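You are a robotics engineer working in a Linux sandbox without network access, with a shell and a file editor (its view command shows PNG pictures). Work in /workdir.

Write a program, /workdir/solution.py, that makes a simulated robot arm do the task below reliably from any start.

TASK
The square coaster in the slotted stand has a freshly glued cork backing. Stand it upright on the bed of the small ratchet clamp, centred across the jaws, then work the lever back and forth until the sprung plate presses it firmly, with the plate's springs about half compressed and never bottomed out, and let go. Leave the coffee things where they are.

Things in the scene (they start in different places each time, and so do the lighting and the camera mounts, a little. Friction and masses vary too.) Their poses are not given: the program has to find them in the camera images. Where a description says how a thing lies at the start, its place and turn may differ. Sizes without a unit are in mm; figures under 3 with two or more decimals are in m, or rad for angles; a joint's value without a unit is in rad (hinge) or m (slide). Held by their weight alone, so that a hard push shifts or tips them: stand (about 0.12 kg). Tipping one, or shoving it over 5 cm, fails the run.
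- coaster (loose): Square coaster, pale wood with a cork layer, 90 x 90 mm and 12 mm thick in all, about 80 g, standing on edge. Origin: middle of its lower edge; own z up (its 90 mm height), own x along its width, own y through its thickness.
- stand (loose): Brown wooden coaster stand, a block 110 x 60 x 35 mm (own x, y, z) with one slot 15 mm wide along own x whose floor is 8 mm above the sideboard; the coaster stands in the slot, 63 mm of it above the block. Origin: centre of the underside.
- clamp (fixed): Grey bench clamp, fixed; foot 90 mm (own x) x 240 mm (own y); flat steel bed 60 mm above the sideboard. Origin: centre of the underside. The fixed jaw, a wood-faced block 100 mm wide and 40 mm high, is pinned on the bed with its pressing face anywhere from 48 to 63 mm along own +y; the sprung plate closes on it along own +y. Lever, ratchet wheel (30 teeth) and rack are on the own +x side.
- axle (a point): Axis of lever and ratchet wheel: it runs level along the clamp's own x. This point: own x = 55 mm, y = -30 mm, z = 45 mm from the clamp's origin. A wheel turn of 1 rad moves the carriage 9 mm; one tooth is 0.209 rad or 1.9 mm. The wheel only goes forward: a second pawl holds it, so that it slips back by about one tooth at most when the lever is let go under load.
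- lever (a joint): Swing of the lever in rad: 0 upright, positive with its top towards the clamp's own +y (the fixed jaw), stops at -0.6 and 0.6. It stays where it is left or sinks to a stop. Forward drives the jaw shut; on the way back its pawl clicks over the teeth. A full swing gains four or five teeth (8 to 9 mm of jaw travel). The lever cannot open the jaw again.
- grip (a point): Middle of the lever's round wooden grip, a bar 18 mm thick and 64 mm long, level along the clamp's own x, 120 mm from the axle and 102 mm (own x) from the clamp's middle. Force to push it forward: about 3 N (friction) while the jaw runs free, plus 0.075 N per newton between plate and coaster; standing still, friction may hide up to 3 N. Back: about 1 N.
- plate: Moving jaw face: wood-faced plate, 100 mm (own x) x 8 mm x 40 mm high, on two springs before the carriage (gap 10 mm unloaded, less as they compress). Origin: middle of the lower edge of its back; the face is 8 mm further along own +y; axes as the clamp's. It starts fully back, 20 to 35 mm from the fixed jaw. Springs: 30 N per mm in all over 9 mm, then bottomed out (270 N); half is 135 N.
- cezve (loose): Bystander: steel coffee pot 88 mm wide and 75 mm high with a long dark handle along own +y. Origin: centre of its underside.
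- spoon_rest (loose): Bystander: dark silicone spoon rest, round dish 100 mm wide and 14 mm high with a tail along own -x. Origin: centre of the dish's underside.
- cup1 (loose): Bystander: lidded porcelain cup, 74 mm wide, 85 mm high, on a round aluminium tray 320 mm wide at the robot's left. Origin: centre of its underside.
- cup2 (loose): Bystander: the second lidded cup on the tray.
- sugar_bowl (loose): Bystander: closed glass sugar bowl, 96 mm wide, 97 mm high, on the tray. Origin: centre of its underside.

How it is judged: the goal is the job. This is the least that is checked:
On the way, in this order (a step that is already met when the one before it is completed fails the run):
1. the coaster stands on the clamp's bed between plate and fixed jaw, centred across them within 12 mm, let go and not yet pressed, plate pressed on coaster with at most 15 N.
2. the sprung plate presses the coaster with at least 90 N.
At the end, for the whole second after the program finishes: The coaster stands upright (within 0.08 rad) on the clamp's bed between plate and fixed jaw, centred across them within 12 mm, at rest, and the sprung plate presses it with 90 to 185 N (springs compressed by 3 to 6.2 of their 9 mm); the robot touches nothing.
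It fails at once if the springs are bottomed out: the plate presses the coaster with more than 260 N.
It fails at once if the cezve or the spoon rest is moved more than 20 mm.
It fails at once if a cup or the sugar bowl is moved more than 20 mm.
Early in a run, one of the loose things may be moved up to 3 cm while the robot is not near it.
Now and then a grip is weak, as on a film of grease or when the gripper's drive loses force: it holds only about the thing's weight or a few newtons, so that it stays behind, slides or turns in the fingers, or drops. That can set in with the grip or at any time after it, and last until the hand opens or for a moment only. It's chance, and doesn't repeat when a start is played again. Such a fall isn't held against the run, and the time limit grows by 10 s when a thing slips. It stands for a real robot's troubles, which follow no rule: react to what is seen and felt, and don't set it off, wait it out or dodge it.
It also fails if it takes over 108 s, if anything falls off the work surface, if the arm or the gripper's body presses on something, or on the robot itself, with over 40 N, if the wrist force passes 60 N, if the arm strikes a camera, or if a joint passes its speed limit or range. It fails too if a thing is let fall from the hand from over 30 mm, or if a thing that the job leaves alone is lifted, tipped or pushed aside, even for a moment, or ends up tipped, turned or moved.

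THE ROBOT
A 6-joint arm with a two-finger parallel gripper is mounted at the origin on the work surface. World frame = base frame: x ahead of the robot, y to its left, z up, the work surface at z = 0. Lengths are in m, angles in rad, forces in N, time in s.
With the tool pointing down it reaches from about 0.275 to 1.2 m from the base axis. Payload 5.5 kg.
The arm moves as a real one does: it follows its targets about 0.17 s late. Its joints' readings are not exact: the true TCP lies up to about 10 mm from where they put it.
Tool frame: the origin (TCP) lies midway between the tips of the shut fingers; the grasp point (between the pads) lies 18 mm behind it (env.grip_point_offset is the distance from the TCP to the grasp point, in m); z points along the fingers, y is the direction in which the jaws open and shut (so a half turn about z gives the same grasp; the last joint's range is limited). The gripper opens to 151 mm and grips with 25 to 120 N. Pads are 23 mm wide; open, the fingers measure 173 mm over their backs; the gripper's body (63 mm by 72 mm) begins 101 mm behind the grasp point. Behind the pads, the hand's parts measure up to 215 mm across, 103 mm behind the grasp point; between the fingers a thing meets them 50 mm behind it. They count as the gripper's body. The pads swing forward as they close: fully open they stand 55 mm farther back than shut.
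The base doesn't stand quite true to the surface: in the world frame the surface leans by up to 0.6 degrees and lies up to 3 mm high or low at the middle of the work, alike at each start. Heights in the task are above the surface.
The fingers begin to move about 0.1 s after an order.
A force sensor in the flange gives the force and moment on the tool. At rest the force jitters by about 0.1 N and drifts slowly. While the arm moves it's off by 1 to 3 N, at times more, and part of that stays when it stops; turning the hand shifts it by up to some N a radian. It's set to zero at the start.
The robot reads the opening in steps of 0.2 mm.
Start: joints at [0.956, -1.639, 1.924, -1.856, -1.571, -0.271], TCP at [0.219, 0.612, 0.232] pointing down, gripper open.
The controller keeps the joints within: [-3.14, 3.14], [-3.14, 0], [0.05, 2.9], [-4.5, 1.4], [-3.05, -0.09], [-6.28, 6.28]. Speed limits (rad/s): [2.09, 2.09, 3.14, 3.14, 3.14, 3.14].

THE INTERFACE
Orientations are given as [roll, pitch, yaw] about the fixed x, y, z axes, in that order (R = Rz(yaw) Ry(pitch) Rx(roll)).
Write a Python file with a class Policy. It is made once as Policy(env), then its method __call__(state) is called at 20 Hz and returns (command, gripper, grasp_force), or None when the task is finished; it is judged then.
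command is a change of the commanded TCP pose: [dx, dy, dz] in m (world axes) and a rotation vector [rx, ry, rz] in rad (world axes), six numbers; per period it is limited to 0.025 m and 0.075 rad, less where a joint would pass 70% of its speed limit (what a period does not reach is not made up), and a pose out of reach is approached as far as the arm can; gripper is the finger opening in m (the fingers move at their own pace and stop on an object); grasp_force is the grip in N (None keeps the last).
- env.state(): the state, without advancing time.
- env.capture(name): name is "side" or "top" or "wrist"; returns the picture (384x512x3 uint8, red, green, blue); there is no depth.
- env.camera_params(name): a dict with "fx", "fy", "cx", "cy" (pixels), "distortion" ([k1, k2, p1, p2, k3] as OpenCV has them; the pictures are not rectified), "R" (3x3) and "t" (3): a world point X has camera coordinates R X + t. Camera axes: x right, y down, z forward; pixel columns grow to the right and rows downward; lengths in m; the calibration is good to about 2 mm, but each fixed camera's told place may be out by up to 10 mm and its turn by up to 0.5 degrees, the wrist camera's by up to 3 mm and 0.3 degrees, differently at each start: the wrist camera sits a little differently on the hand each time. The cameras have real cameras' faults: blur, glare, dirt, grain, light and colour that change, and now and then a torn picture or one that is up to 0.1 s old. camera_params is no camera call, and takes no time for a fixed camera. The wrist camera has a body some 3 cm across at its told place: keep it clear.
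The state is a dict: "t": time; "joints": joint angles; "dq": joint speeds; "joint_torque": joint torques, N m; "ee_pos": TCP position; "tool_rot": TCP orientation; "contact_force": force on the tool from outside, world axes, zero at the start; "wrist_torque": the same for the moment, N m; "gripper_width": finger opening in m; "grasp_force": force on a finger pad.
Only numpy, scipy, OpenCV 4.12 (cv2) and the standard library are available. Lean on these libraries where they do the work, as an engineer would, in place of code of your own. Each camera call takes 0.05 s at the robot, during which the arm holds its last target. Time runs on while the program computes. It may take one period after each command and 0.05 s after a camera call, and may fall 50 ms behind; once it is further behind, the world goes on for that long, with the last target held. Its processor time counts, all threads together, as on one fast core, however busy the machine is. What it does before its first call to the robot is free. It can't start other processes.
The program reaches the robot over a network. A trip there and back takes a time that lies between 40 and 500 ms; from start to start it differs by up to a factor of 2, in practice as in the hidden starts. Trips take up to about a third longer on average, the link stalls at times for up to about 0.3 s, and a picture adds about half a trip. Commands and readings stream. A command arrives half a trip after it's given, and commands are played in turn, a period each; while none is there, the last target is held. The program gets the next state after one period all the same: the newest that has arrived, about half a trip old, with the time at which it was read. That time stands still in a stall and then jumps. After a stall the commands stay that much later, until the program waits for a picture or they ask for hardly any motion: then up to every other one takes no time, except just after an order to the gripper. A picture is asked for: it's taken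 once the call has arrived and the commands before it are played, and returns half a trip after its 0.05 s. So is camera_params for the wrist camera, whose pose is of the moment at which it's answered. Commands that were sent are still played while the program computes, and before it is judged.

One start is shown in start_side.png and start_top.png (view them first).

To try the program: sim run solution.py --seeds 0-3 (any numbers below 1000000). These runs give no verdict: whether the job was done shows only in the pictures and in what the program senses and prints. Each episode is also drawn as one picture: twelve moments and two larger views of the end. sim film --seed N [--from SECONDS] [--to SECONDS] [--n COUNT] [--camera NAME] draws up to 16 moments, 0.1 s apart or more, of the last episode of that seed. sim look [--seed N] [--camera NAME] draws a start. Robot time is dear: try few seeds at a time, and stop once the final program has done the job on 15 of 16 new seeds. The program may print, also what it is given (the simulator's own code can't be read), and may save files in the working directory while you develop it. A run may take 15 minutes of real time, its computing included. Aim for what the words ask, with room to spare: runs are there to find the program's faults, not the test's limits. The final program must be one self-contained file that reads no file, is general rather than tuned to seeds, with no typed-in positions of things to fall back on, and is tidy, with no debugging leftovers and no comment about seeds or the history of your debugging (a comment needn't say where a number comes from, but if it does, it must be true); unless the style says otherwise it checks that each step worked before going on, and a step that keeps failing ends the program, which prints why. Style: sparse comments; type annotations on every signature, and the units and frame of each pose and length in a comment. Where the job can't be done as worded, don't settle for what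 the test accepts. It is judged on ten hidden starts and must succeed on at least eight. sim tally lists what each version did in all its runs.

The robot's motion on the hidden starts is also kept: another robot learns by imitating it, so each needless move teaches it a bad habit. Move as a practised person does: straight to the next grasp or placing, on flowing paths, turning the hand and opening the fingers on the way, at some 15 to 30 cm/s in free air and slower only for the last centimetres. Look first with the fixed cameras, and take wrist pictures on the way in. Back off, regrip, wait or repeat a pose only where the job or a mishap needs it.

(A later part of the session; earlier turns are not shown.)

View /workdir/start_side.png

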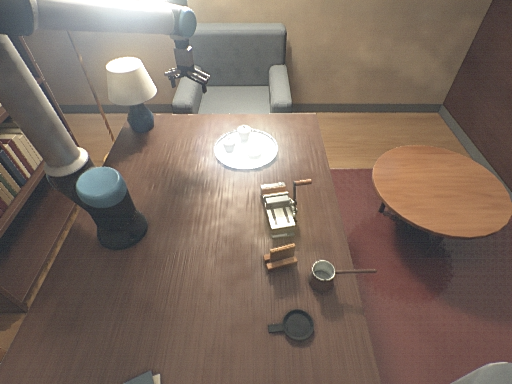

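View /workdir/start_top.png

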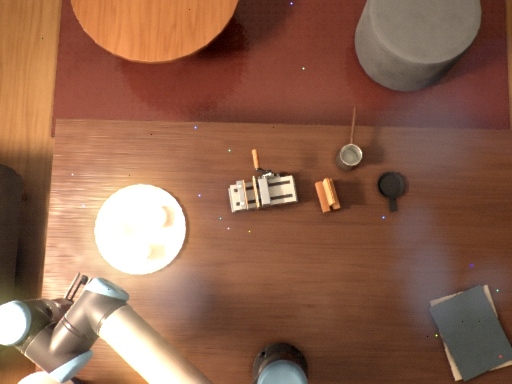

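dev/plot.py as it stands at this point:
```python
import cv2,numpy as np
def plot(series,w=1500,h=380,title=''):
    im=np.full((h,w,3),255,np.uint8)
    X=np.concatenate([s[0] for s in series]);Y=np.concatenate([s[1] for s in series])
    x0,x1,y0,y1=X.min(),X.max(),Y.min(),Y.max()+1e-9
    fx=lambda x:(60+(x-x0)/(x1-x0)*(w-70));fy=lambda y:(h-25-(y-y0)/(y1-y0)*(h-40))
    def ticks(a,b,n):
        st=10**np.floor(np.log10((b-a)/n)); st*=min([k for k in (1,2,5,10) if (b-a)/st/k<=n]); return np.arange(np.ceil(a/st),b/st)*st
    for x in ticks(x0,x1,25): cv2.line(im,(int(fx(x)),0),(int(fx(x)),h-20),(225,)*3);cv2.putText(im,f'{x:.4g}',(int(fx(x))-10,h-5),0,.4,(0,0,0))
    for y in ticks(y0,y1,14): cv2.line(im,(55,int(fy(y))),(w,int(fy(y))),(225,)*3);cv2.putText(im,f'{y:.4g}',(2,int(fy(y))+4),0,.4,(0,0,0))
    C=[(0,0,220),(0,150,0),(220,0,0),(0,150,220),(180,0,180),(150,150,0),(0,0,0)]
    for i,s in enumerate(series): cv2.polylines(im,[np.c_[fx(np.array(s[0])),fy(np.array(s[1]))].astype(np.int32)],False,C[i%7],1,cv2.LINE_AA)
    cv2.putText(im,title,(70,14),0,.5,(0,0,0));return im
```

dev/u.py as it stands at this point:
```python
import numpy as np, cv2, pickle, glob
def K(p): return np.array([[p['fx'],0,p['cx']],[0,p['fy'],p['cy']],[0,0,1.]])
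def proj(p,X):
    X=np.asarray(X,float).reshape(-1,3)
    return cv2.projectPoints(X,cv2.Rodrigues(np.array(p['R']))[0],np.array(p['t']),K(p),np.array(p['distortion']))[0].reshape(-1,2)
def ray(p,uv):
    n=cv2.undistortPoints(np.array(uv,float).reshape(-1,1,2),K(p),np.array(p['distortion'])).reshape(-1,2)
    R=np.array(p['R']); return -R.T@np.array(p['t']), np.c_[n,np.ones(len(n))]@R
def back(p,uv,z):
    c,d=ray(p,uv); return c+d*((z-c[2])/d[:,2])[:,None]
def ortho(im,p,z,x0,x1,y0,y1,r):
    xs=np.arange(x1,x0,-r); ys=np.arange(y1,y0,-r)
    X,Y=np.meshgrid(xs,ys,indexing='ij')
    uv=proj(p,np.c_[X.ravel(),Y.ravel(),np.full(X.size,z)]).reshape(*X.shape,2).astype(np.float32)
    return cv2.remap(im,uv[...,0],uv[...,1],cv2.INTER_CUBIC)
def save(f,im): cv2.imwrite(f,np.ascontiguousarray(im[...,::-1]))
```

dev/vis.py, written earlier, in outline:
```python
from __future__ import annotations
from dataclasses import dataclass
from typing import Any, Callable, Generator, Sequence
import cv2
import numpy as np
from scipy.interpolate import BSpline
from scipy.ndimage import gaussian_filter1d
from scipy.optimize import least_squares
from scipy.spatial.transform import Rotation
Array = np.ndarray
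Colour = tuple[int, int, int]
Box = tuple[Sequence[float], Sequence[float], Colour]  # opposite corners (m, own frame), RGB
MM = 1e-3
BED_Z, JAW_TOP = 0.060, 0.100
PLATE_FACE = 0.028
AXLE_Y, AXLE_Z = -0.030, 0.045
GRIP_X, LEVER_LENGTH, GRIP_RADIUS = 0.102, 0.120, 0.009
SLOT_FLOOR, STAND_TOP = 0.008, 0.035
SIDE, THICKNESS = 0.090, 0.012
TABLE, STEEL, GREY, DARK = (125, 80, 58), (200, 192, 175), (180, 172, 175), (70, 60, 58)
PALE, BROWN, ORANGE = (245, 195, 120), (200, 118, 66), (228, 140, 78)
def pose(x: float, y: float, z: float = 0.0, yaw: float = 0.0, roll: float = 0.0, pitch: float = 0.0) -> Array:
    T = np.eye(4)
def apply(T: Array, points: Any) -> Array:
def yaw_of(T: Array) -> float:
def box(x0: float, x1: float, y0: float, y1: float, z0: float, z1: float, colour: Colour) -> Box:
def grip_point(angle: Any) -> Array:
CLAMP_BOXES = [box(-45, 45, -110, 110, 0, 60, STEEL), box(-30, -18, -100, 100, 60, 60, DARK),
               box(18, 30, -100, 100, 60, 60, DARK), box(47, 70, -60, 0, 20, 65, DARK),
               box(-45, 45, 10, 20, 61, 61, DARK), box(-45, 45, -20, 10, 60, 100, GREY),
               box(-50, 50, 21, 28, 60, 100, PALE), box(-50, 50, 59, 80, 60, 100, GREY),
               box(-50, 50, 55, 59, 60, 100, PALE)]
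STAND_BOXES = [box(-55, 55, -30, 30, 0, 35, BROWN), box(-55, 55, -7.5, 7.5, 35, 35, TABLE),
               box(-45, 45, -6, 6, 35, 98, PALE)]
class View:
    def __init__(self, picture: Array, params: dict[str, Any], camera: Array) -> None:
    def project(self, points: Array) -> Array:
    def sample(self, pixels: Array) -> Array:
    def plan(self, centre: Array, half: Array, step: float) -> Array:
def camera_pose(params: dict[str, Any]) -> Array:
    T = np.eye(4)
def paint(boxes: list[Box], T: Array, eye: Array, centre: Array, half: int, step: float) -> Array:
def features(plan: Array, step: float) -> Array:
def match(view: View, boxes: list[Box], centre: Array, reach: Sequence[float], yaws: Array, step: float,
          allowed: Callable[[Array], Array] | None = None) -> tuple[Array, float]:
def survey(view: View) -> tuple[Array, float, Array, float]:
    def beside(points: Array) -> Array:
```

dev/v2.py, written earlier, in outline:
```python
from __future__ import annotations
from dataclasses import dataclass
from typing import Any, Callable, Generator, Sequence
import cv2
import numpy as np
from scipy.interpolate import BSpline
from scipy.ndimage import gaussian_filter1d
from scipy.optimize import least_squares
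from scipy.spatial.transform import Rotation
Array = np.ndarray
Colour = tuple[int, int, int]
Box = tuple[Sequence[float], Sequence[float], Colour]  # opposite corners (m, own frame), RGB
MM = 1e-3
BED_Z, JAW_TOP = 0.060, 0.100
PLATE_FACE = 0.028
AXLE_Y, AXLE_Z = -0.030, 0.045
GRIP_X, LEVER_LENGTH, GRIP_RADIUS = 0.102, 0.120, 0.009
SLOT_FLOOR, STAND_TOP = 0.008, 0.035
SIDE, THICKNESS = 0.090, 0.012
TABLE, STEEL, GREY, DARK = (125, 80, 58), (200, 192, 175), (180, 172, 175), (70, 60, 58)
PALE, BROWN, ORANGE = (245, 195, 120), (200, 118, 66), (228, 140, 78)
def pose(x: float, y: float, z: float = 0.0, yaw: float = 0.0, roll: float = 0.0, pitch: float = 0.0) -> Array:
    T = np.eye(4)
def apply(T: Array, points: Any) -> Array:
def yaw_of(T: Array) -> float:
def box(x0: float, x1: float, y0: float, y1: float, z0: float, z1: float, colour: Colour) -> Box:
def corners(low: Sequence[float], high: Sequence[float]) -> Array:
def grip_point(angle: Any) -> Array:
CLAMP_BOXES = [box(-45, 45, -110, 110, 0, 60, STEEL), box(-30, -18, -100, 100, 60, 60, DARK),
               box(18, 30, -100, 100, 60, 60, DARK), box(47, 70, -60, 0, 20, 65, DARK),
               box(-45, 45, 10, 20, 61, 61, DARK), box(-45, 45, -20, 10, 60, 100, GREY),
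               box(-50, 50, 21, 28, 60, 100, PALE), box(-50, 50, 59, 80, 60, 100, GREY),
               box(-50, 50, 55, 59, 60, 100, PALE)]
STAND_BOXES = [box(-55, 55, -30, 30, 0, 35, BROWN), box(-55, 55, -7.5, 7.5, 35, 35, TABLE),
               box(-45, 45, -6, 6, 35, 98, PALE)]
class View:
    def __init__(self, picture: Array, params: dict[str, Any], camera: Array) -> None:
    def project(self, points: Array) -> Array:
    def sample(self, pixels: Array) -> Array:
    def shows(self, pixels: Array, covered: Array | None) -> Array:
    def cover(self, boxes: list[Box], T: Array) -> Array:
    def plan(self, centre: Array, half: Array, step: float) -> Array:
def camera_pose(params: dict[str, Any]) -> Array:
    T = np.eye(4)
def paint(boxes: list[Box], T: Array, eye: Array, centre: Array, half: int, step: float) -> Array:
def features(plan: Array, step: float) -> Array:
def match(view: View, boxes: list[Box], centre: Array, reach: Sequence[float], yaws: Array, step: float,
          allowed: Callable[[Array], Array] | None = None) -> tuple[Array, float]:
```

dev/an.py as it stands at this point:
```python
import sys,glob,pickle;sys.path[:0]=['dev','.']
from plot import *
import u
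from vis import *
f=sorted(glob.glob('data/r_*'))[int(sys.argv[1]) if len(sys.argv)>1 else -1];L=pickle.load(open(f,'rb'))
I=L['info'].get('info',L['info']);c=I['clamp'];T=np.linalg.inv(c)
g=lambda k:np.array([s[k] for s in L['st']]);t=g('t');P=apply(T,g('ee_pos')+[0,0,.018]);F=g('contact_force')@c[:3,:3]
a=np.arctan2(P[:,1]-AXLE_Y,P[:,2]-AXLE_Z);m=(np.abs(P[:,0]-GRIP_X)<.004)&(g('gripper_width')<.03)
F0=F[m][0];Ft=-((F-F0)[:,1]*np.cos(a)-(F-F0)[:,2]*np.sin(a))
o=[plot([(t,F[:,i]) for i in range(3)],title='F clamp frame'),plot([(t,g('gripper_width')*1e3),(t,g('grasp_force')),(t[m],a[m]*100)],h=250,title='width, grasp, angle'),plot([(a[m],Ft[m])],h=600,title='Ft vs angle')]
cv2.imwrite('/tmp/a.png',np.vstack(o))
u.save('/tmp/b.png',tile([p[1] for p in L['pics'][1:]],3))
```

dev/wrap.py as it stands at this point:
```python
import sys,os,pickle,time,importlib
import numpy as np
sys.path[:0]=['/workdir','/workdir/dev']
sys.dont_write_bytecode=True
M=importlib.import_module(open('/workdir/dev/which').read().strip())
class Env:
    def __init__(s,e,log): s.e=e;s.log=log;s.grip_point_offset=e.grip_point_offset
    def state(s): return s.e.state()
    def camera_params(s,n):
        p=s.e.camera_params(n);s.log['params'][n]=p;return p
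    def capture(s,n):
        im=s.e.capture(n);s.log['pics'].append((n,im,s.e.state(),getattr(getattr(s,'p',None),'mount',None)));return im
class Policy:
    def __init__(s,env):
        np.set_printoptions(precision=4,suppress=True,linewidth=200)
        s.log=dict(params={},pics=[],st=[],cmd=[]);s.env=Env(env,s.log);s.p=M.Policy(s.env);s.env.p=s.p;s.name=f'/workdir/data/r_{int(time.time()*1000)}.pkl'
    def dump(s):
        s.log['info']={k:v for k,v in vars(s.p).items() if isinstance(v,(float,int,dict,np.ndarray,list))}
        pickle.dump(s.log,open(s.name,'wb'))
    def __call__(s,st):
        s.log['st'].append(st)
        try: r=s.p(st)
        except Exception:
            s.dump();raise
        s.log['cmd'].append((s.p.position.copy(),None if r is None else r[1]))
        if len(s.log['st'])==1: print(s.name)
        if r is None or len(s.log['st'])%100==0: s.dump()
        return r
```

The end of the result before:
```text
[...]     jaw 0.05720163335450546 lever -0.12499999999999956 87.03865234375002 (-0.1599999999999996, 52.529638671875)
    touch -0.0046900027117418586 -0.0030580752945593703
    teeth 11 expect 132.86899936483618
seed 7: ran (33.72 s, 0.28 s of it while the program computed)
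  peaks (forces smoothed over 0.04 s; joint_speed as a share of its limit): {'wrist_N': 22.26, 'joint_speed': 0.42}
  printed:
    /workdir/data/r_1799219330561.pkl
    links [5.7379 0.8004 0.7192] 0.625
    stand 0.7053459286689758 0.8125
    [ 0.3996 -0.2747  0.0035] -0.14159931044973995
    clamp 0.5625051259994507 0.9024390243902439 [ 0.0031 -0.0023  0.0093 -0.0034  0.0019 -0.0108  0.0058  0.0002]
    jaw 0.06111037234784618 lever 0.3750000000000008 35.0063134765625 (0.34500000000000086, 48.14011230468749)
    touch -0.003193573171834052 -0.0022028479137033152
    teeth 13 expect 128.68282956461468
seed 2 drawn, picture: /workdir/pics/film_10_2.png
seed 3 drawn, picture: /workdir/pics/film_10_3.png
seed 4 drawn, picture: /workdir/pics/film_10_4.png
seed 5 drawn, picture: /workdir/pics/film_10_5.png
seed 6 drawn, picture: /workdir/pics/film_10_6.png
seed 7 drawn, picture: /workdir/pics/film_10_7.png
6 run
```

```bash
cd /workdir; sed -i "s/r_{int(time.time()\*1000)}.pkl/r_{int(time.time()*1000)}_{os.urandom(2).hex()}.pkl/" dev/wrap.py
cat > dev/an2.py <<'E'
import sys,glob,pickle;sys.path[:0]=['dev','.']
from plot import *
import u
from vis import *
o=[];pics=[]
for f in sorted(glob.glob('data/r_*'))[int(sys.argv[1]):int(sys.argv[2]) if len(sys.argv)>2 else None]:
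    L=pickle.load(open(f,'rb'))
    pics+=[p[1] for p in L['pics'][1:]]
    I=L['info'].get('info',L['info']);c=I['clamp'];T=np.linalg.inv(c)
    g=lambda k:np.array([s[k] for s in L['st']]);t=g('t');P=apply(T,g('ee_pos')+[0,0,.018]);F=g('contact_force')@c[:3,:3]
    a=np.arctan2(P[:,1]-AXLE_Y,P[:,2]-AXLE_Z);m=(np.abs(P[:,0]-GRIP_X)<.004)&(g('gripper_width')<.03)
    if not m.any(): continue
    F0=F[m][0];Ft=-((F-F0)[:,1]*np.cos(a)-(F-F0)[:,2]*np.sin(a))
    o.append(plot([(a[m],Ft[m])],h=330,title=f"{f} jaw {I['jaw']*1e3:.2f} teeth {I.get('teeth')}"))
cv2.imwrite('/tmp/a.png',np.vstack(o))
u.save('/tmp/b.png',tile(pics,3))
E
python3 dev/an2.py 1
```

View /tmp/a.png

View /tmp/b.png

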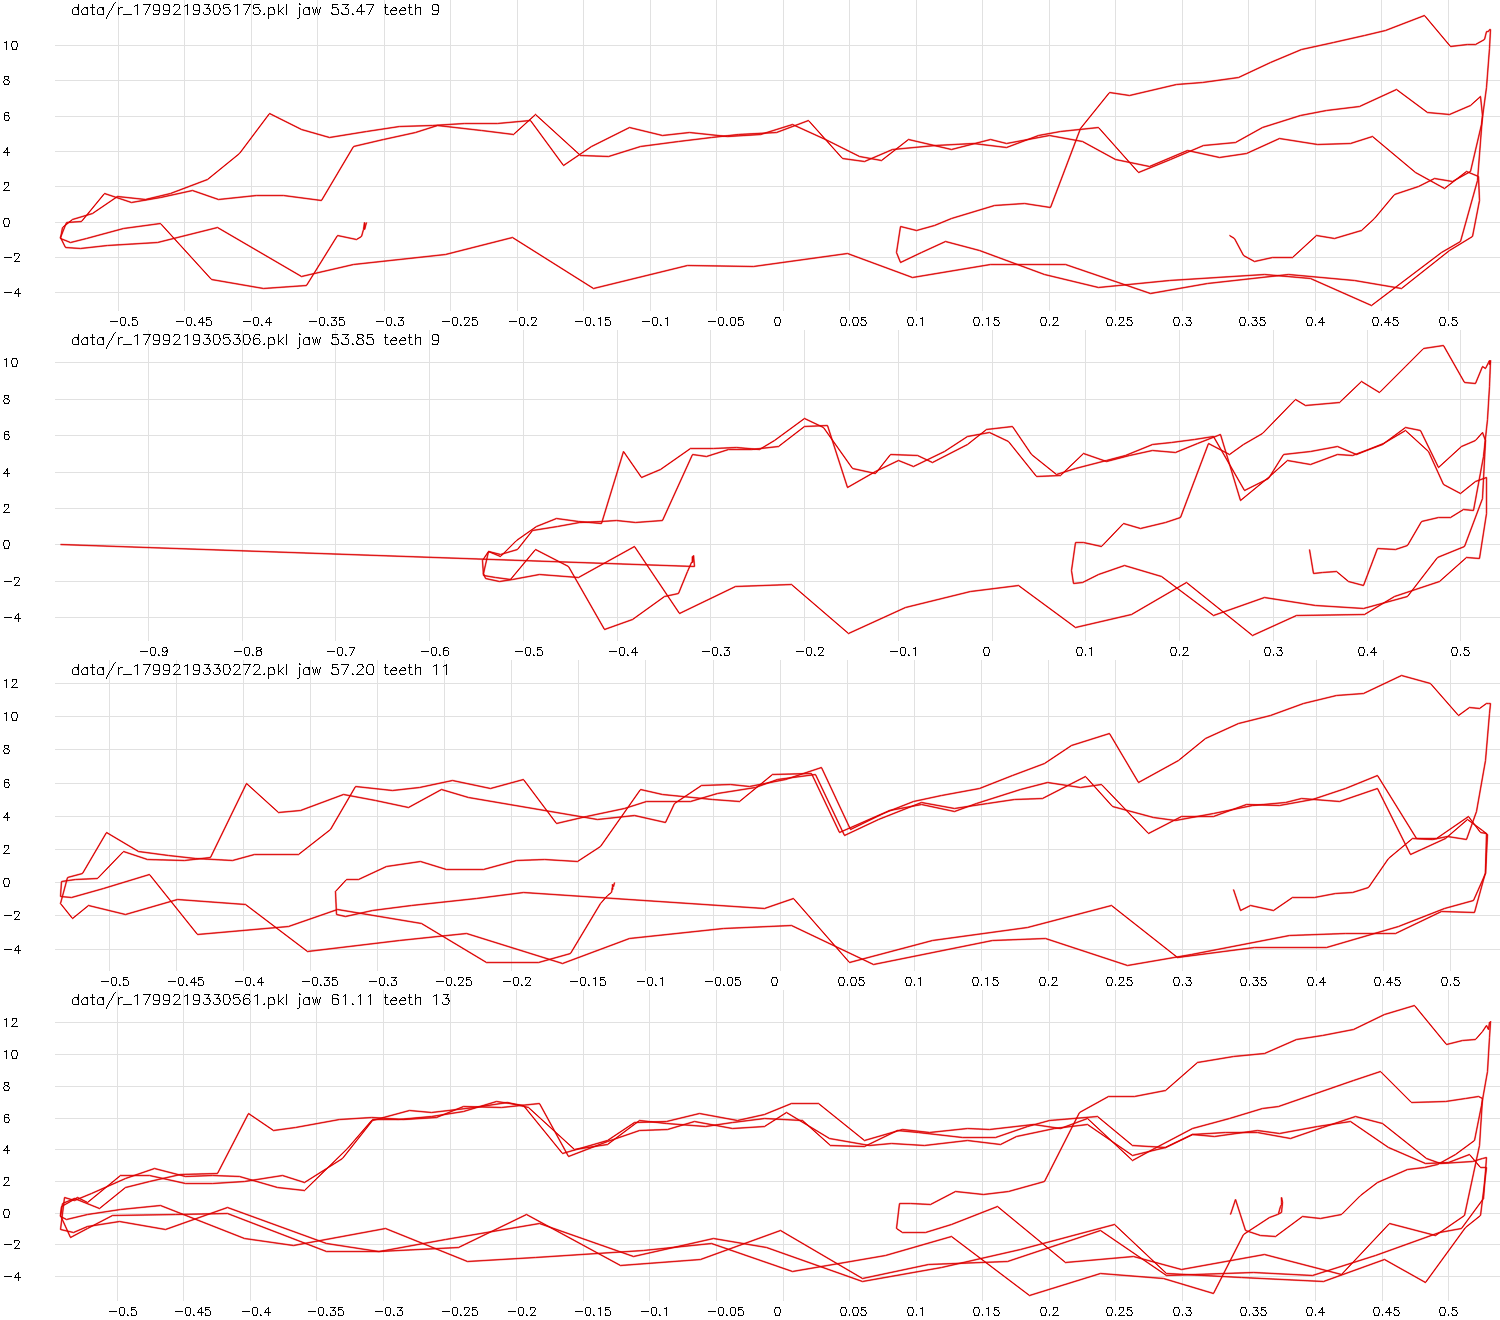

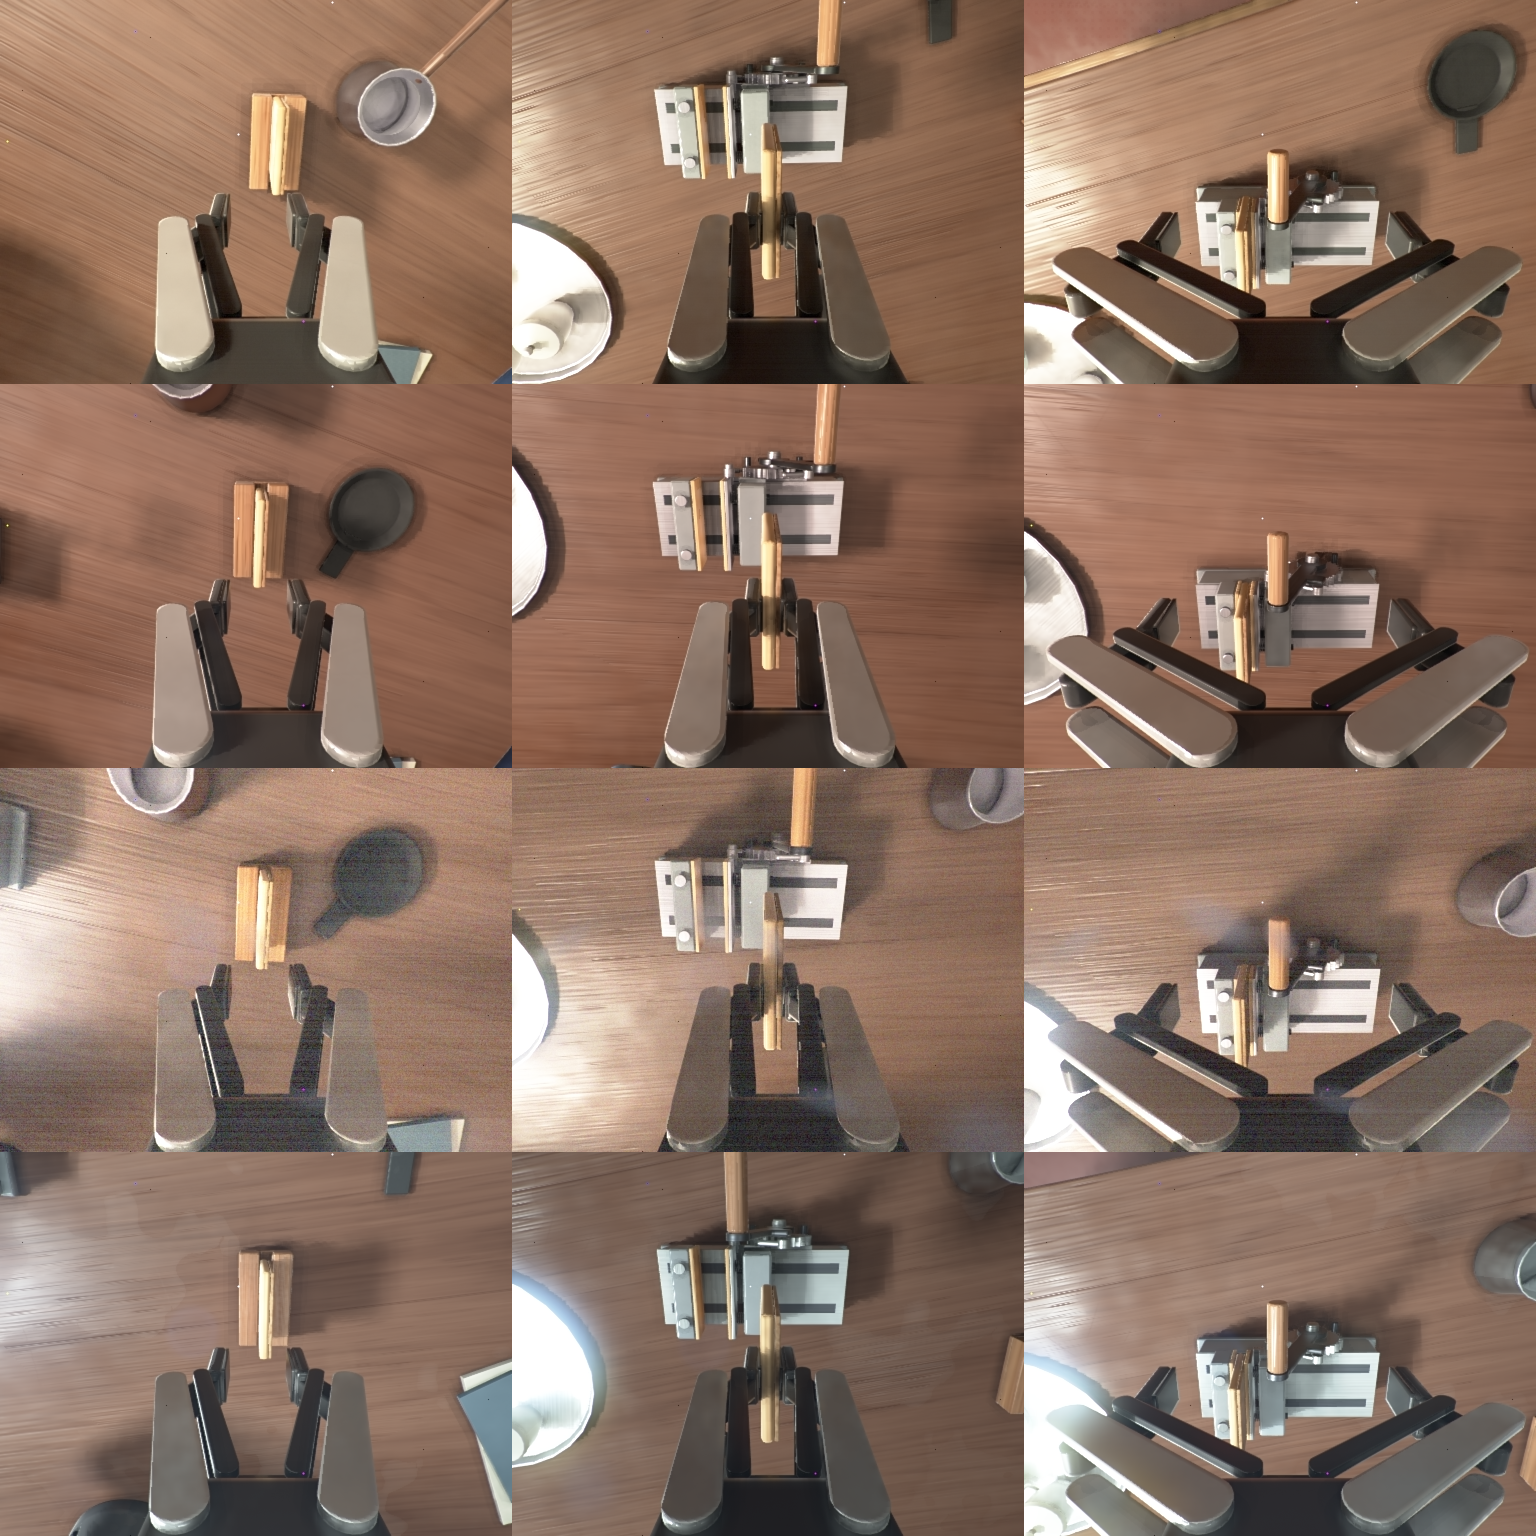

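```bash
cd /workdir; cat > dev/t3.py <<'E'
import sys,glob,pickle;sys.path[:0]=['dev','.']
import u,vis
from plot import plot
from v2 import *
np.set_printoptions(precision=2,suppress=True,linewidth=200)
def V(L,i):
    n,im,st,m=L['pics'][i];T=pose(*st['ee_pos'],st['tool_rot'][2],*st['tool_rot'][:2]);return View(im,L['params']['wrist'],T@m),T
rows=[];F=sorted(glob.glob('data/r_*'))
def strip(v,c,txt):
    E=CLAMP_EDGES[CLAMP_EDGES[:,0]==0]
    x,ok=fit_edges(v,E,lambda x:[c@pose(*x)],[.002,.002,.002,.005,.003,.003],[3,2,1.5]);c=c@pose(*x)
    Y,X=np.meshgrid(np.arange(-30,90,.08),np.arange(50,-10,-.5));im=v.sample(v.project(apply(c,np.stack([X,Y,Y*0+100],-1)*1e-3))).astype(np.uint8)
    for y in range(-30,90): cv2.line(im,(int((y+30)/.08),0),(int((y+30)/.08),18 if y%10==0 else 10 if y%5==0 else 5),(255,0,0))
    cv2.putText(im,txt+f' ok {ok.mean():.2f}',(0,110),0,.5,(0,255,0));rows.append(im)
L=pickle.load(open(F[0],'rb'));c=L['info']['info']['clamp']
for i in (2,3,4,5,6,7): strip(V(L,i)[0],c,f'run1 {i}')
for f in F[1:4]:
    L=pickle.load(open(f,'rb'));I=L['info']['info']
    for i in (2,3): strip(V(L,i)[0],I['clamp'],f"{I['jaw']*1e3:.2f} {I['teeth']}")
u.save('/tmp/a.png',np.vstack(rows))
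E
python3 dev/t3.py
```

View /tmp/a.png

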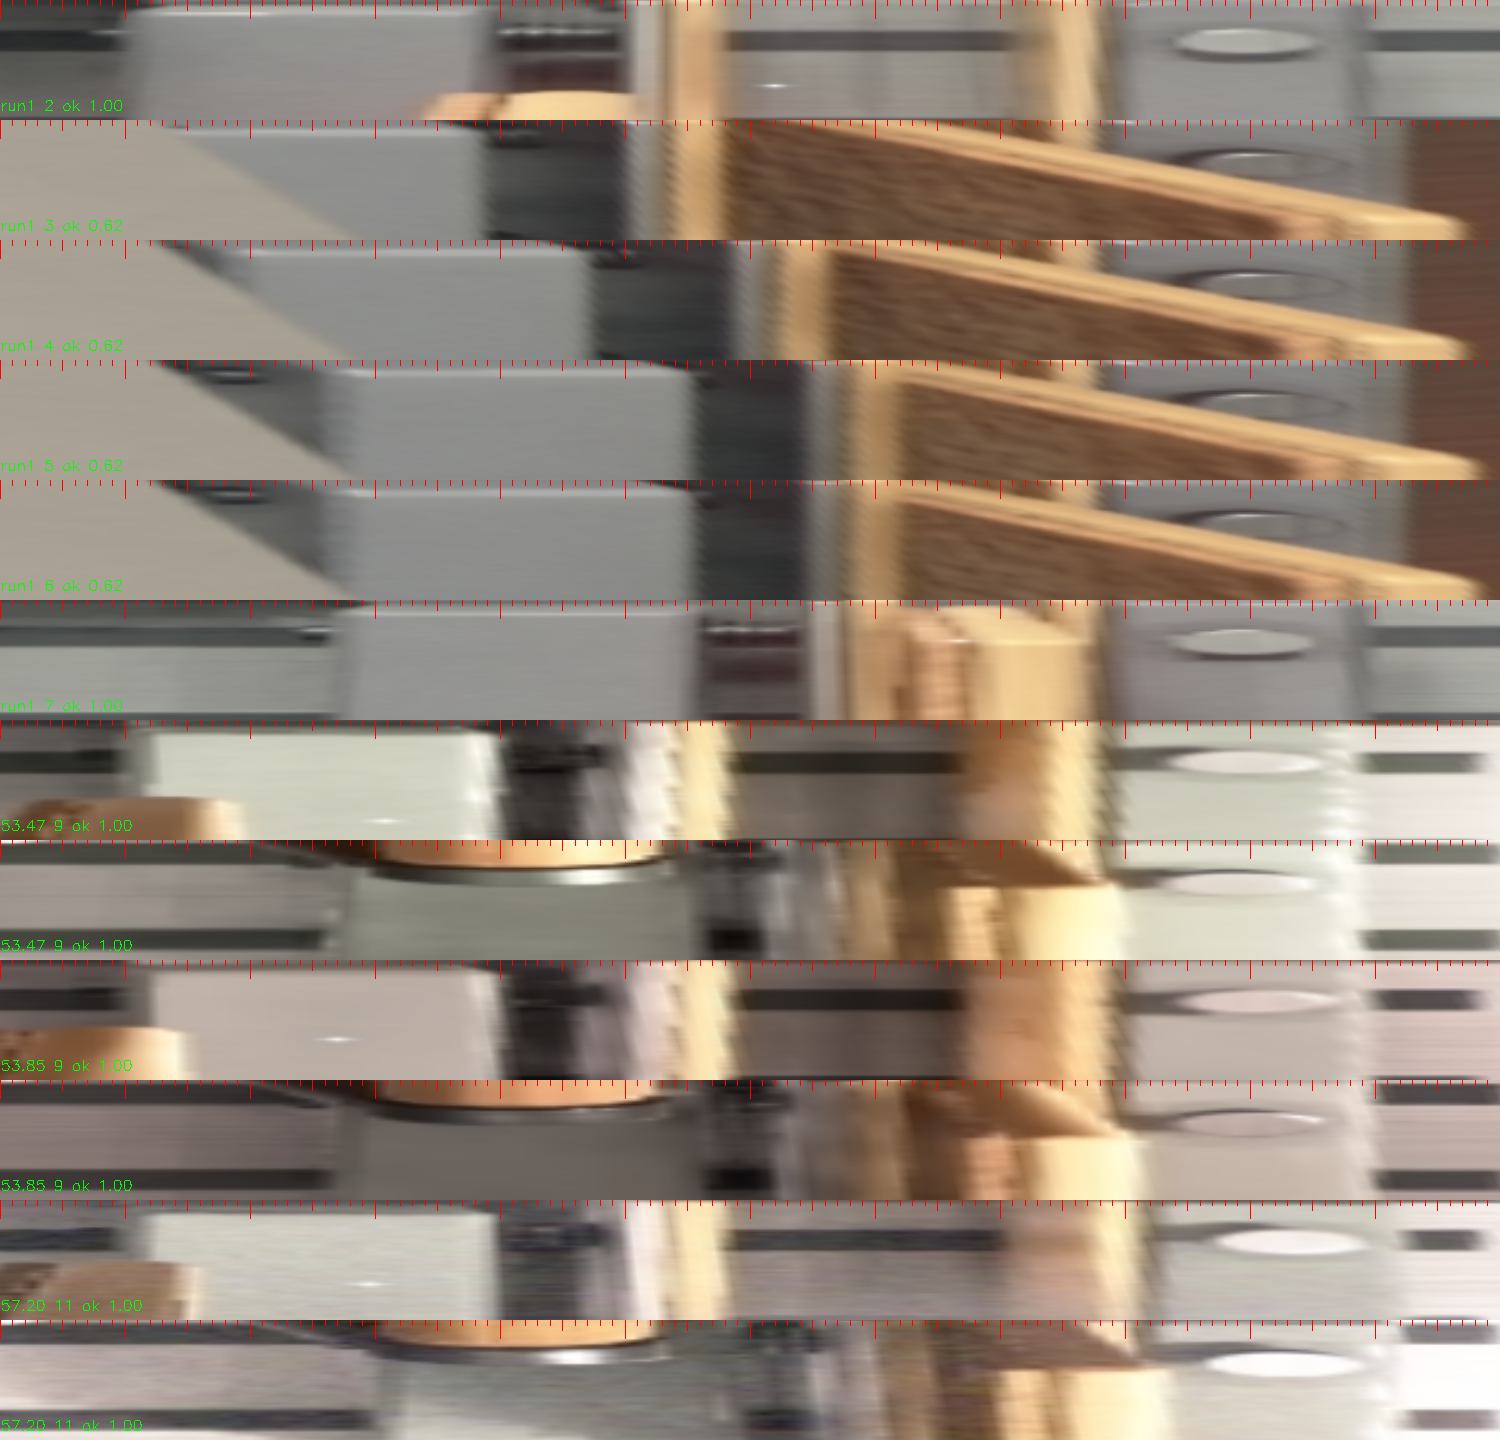

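```bash
cd /workdir; cat > dev/t4.py <<'E'
import sys,glob,pickle;sys.path[:0]=['dev','.']
import u,vis
from plot import plot
from v2 import *
np.set_printoptions(precision=2,suppress=True,linewidth=200)
def V(L,i):
    n,im,st,m=L['pics'][i];T=pose(*st['ee_pos'],st['tool_rot'][2],*st['tool_rot'][:2]);return View(im,L['params']['wrist'],T@m),T
o=[]
for f,touch in zip(sorted(glob.glob('data/r_*')),[-.16,.26,-.24,-3.06,-2.2]):
    L=pickle.load(open(f,'rb'));I=L['info']['info'];c=I['clamp'];v,T=V(L,2)
    xs=np.arange(100,-105,-.2);X,Y=np.meshgrid(xs,np.linspace(-4,4,9));pr=v.sample(v.project(apply(T,np.stack([X,Y,X*0],-1)*1e-3))).mean(0)
    g1=gaussian_filter1d(pr@[1,.2,-1],3,order=1)*5;g2=-gaussian_filter1d(pr@[.4,.6,0],3,order=1)*5
    n=xs[np.argmax(g1*(np.abs(xs-56)<10))];fa=xs[np.argmax(g2*(np.abs(xs+70)<10))]
    eye=L['pics'][2][3][:3,3]*1e3
    def sh(p):
        C=np.array([[45,56],[-45,-34.]])+p; return eye[0]+(C[:,0]-eye[0])*(-eye[2])/(C[:,1]-eye[2])
    p=least_squares(lambda p:sh(p)-[n,fa],[0,0]).x
    print(n,fa,'dx,dz',p,'touch',touch,'pitch',c[2,:2])
    Ti=np.linalg.inv(c);g=lambda k:np.array([s[k] for s in L['st']]);t=g('t');P=apply(Ti,g('ee_pos')+[0,0,.018]);F=g('contact_force')@c[:3,:3]
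    a=np.arctan2(P[:,1]-AXLE_Y,P[:,2]-AXLE_Z);m=(np.abs(P[:,0]-GRIP_X)<.004)&(g('gripper_width')<.03)&(t>12)
    o.append(np.hstack([plot([(xs,g1),(xs,g2)],w=500,h=300),plot([(t[m],-(F-F[m][0])[m,1]),(t[m],2*g('grasp_force')[m]),(t[m],(F-F[m][0])[m,2]),(t[m],a[m]*10)],w=1100,h=300)]))
cv2.imwrite('/tmp/a.png',np.vstack(o))
E
python3 dev/t4.py
```

View /tmp/a.png

```text
51.99999999999932 -73.40000000000248 dx,dz [-5.58  4.37] touch -0.16 pitch [ 0.01 -0.  ]
60.79999999999944 -60.000000000002274 dx,dz [5.45 5.19] touch 0.26 pitch [0. 0.]
57.7999999999994 -65.80000000000234 dx,dz [2.04 2.97] touch -0.24 pitch [0.01 0.  ]
63.799999999999486 -62.6000000000023 dx,dz [10.95 -5.56] touch -3.06 pitch [ 0.01 -0.  ]
54.599999999999355 -70.60000000000241 dx,dz [-1.97  2.8 ] touch -2.2 pitch [0.01 0.  ]
```

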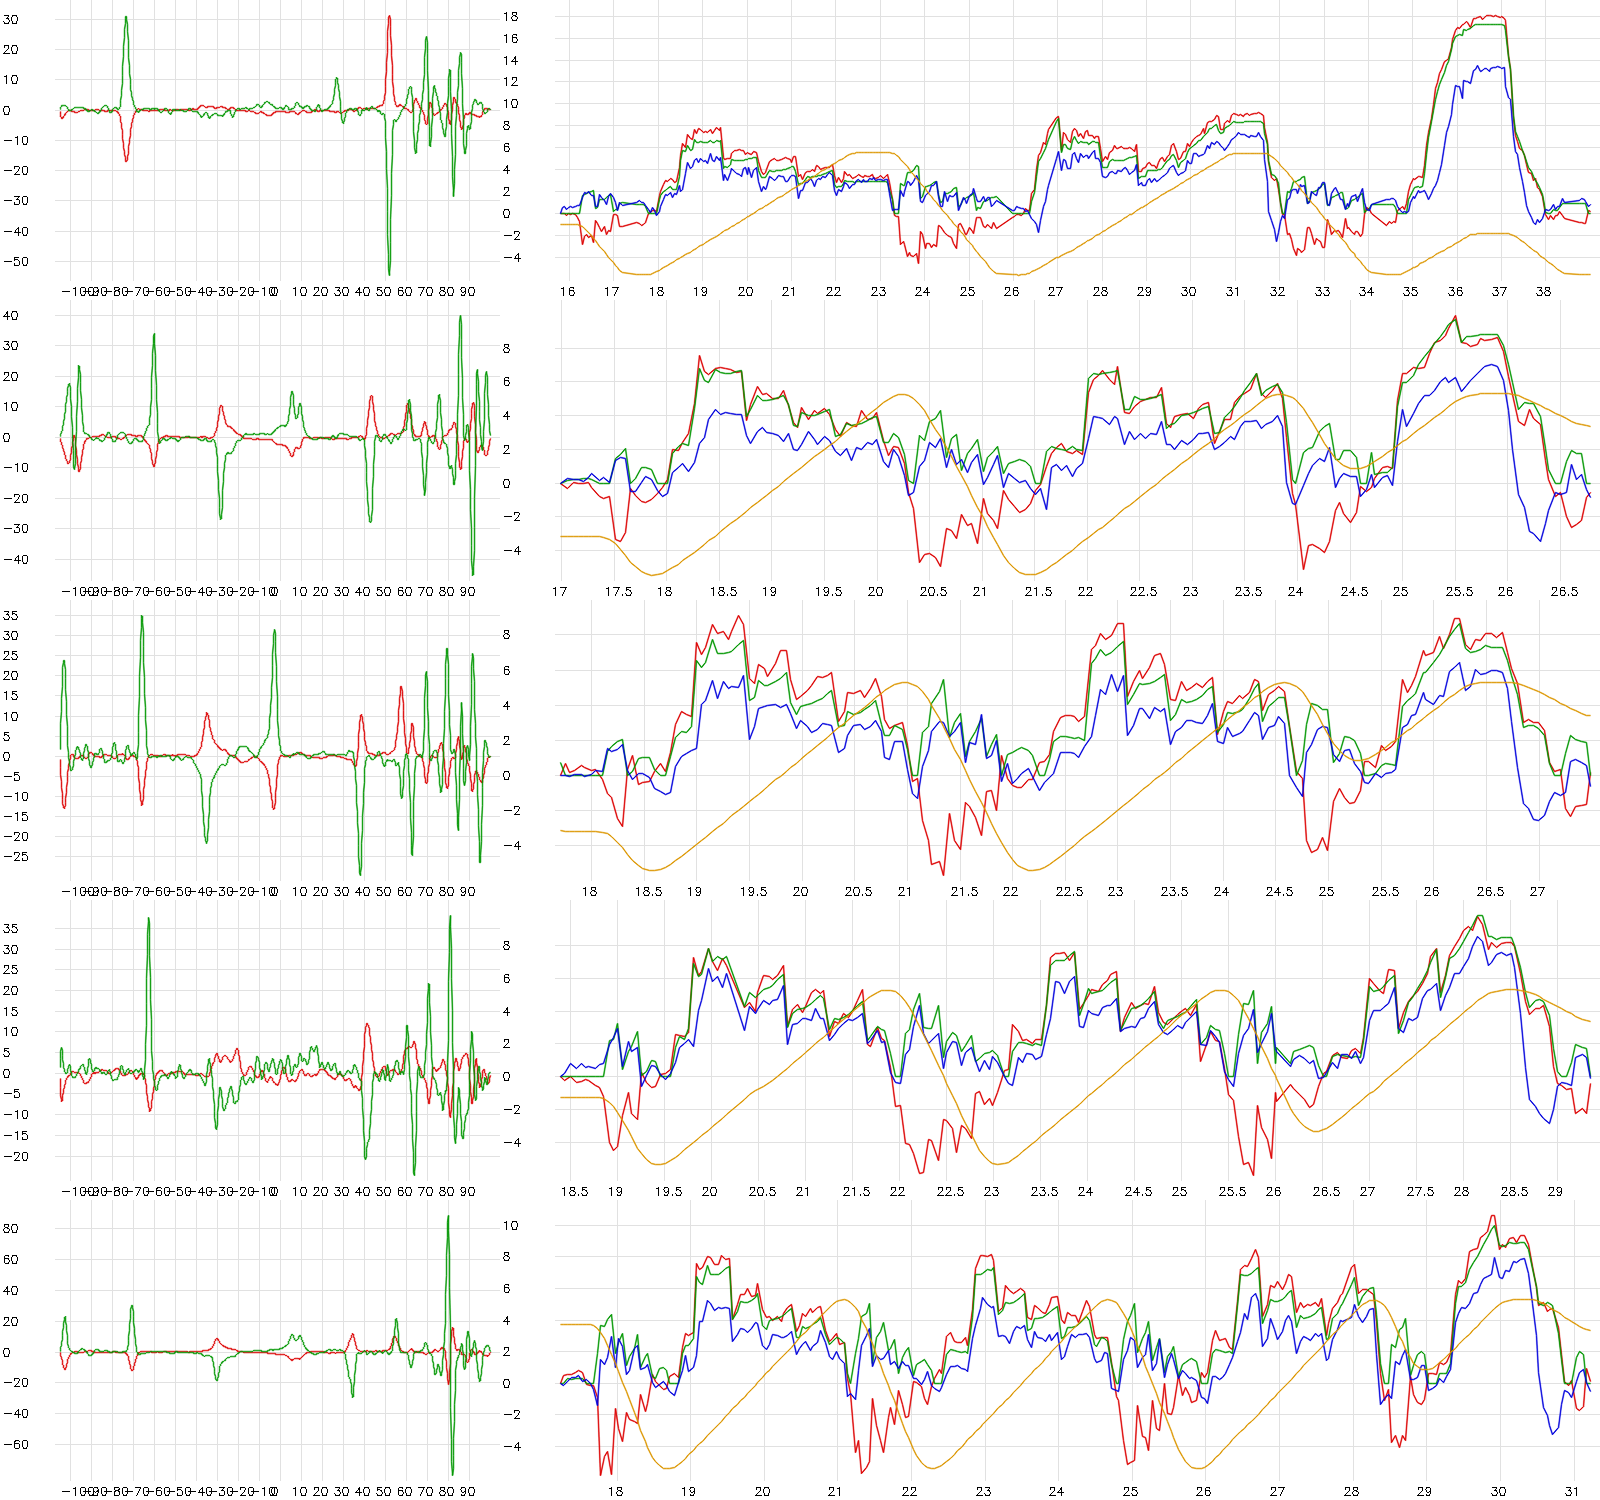

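```bash
cd /workdir; cat > dev/t5.py <<'E'
import sys,glob,pickle;sys.path[:0]=['dev','.']
import u,vis
from plot import plot
from v2 import *
np.set_printoptions(precision=2,suppress=True,linewidth=200)
TO=np.pi/15
def V(L,i):
    n,im,st,m=L['pics'][i];T=pose(*st['ee_pos'],st['tool_rot'][2],*st['tool_rot'][:2]);return View(im,L['params']['wrist'],T@m),T
o=[]
for f,offs in zip(sorted(glob.glob('data/r_*')),[[0,5,9],[0,4,5],[0,4,5],[0,4,7],[0,4,8,9]]):
    L=pickle.load(open(f,'rb'));I=L['info']['info'];c=I['clamp'];v,T=V(L,2)
    hand = [box(-25, 25, -45, 45, -150, 0, DARK), box(-50, 50, -8, 8, -35, 60, PALE)]
    locate_clamp(v,c,v.cover(hand,T))
    Ti=np.linalg.inv(c);g=lambda k:np.array([s[k] for s in L['st']]);t=g('t');P=apply(Ti,g('ee_pos')+[0,0,.018]);F=g('contact_force')@c[:3,:3]
    a=np.arctan2(P[:,1]-AXLE_Y,P[:,2]-AXLE_Z);m=(np.abs(P[:,0]-GRIP_X)<.004)&(g('gripper_width')<.03)&(t>12)
    F=F-F[m][0];res=[]
    for N in (2*g('grasp_force'),-F[:,1]):
        Ft=N*np.cos(a)+F[:,2]*np.sin(a);D=[];k=-1;ret=True;ext=9
        for th,ft in zip(a[m],Ft[m]):
            if ret:
                ext=min(ext,th)
                if th>ext+.04: ret=False;k+=1;start=ext;ext=th
            else:
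                if th>ext+.002 and th>start+.25 and ft>2.5: D.append((th,offs[k]*TO+th+.42,ft))
                ext=max(ext,th)
                if th<ext-.04: ret=True;ext=th
        th,ph,ft=np.array(D).T
        A=np.c_[th*0+1,th,np.cos(30*th),np.sin(30*th),np.cos(60*th),np.sin(60*th)]
        cs=np.arange(1,3,.005);Y=ft[:,None]-20.25*np.maximum(ph[:,None]-cs,0);R=Y-A@np.linalg.lstsq(A,Y)[0];i=(R**2).mean(0).argmin()
        sl=np.linalg.lstsq(np.c_[A,np.maximum(ph-cs[i],0)],ft)[0]
        res.append((cs[i]*9+40,R[:,i].std(),sl[-1],sl[0],sl[1]))
    print(np.array(res))
E
python3 dev/t5.py | sed 's/^clamp/\nclamp/'; sed -i 's/precision=2/precision=4/' dev/t5.py; python3 dev/t5.py | grep clamp
```

```text

clamp 0.56065434217453 0.9024390243902439 [ 0.    0.    0.   -0.    0.   -0.01 -0.    0.  ]
[[54.89  0.32 19.87  4.49 -0.93]
 [54.94  0.44 19.65  5.23 -1.21]]

clamp 0.5962574481964111 0.926829268292683 [ 0.  0.  0. -0.  0. -0. -0.  0.]
[[54.22  0.4  19.25  4.59 -1.54]
 [54.31  0.51 19.07  4.61 -1.47]]

clamp 0.586907148361206 0.9024390243902439 [ 0.   -0.    0.    0.    0.   -0.01 -0.    0.  ]
[[55.07  0.49 19.63  4.86 -1.72]
 [55.16  0.57 19.73  5.76 -2.3 ]]

clamp 0.6189481019973755 0.9024390243902439 [ 0.   -0.    0.    0.   -0.   -0.01  0.    0.  ]
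[[57.95  0.58 19.54  4.88 -1.04]
 [57.95  0.67 19.36  4.97 -1.14]]

clamp 0.5836763381958008 0.9024390243902439 [ 0.   -0.    0.   -0.    0.   -0.01  0.01  0.  ]
[[61.6   0.44 19.39  4.79 -1.64]
 [61.6   0.6  19.08  5.41 -1.98]]
clamp 0.56065434217453 0.9024390243902439 [ 0.      0.0001  0.0001 -0.0007  0.0014 -0.0082 -0.0013  0.0001]
clamp 0.5962574481964111 0.926829268292683 [ 0.      0.      0.     -0.0001  0.0043 -0.0042 -0.0014  0.0006]
clamp 0.586907148361206 0.9024390243902439 [ 0.     -0.      0.      0.      0.001  -0.0109 -0.0006  0.001 ]
clamp 0.6189481019973755 0.9024390243902439 [ 0.     -0.      0.      0.0001 -0.0005 -0.0096  0.002   0.0003]
clamp 0.5836763381958008 0.9024390243902439 [ 0.     -0.      0.     -0.0002  0.0018 -0.0109  0.0058  0.0002]
```

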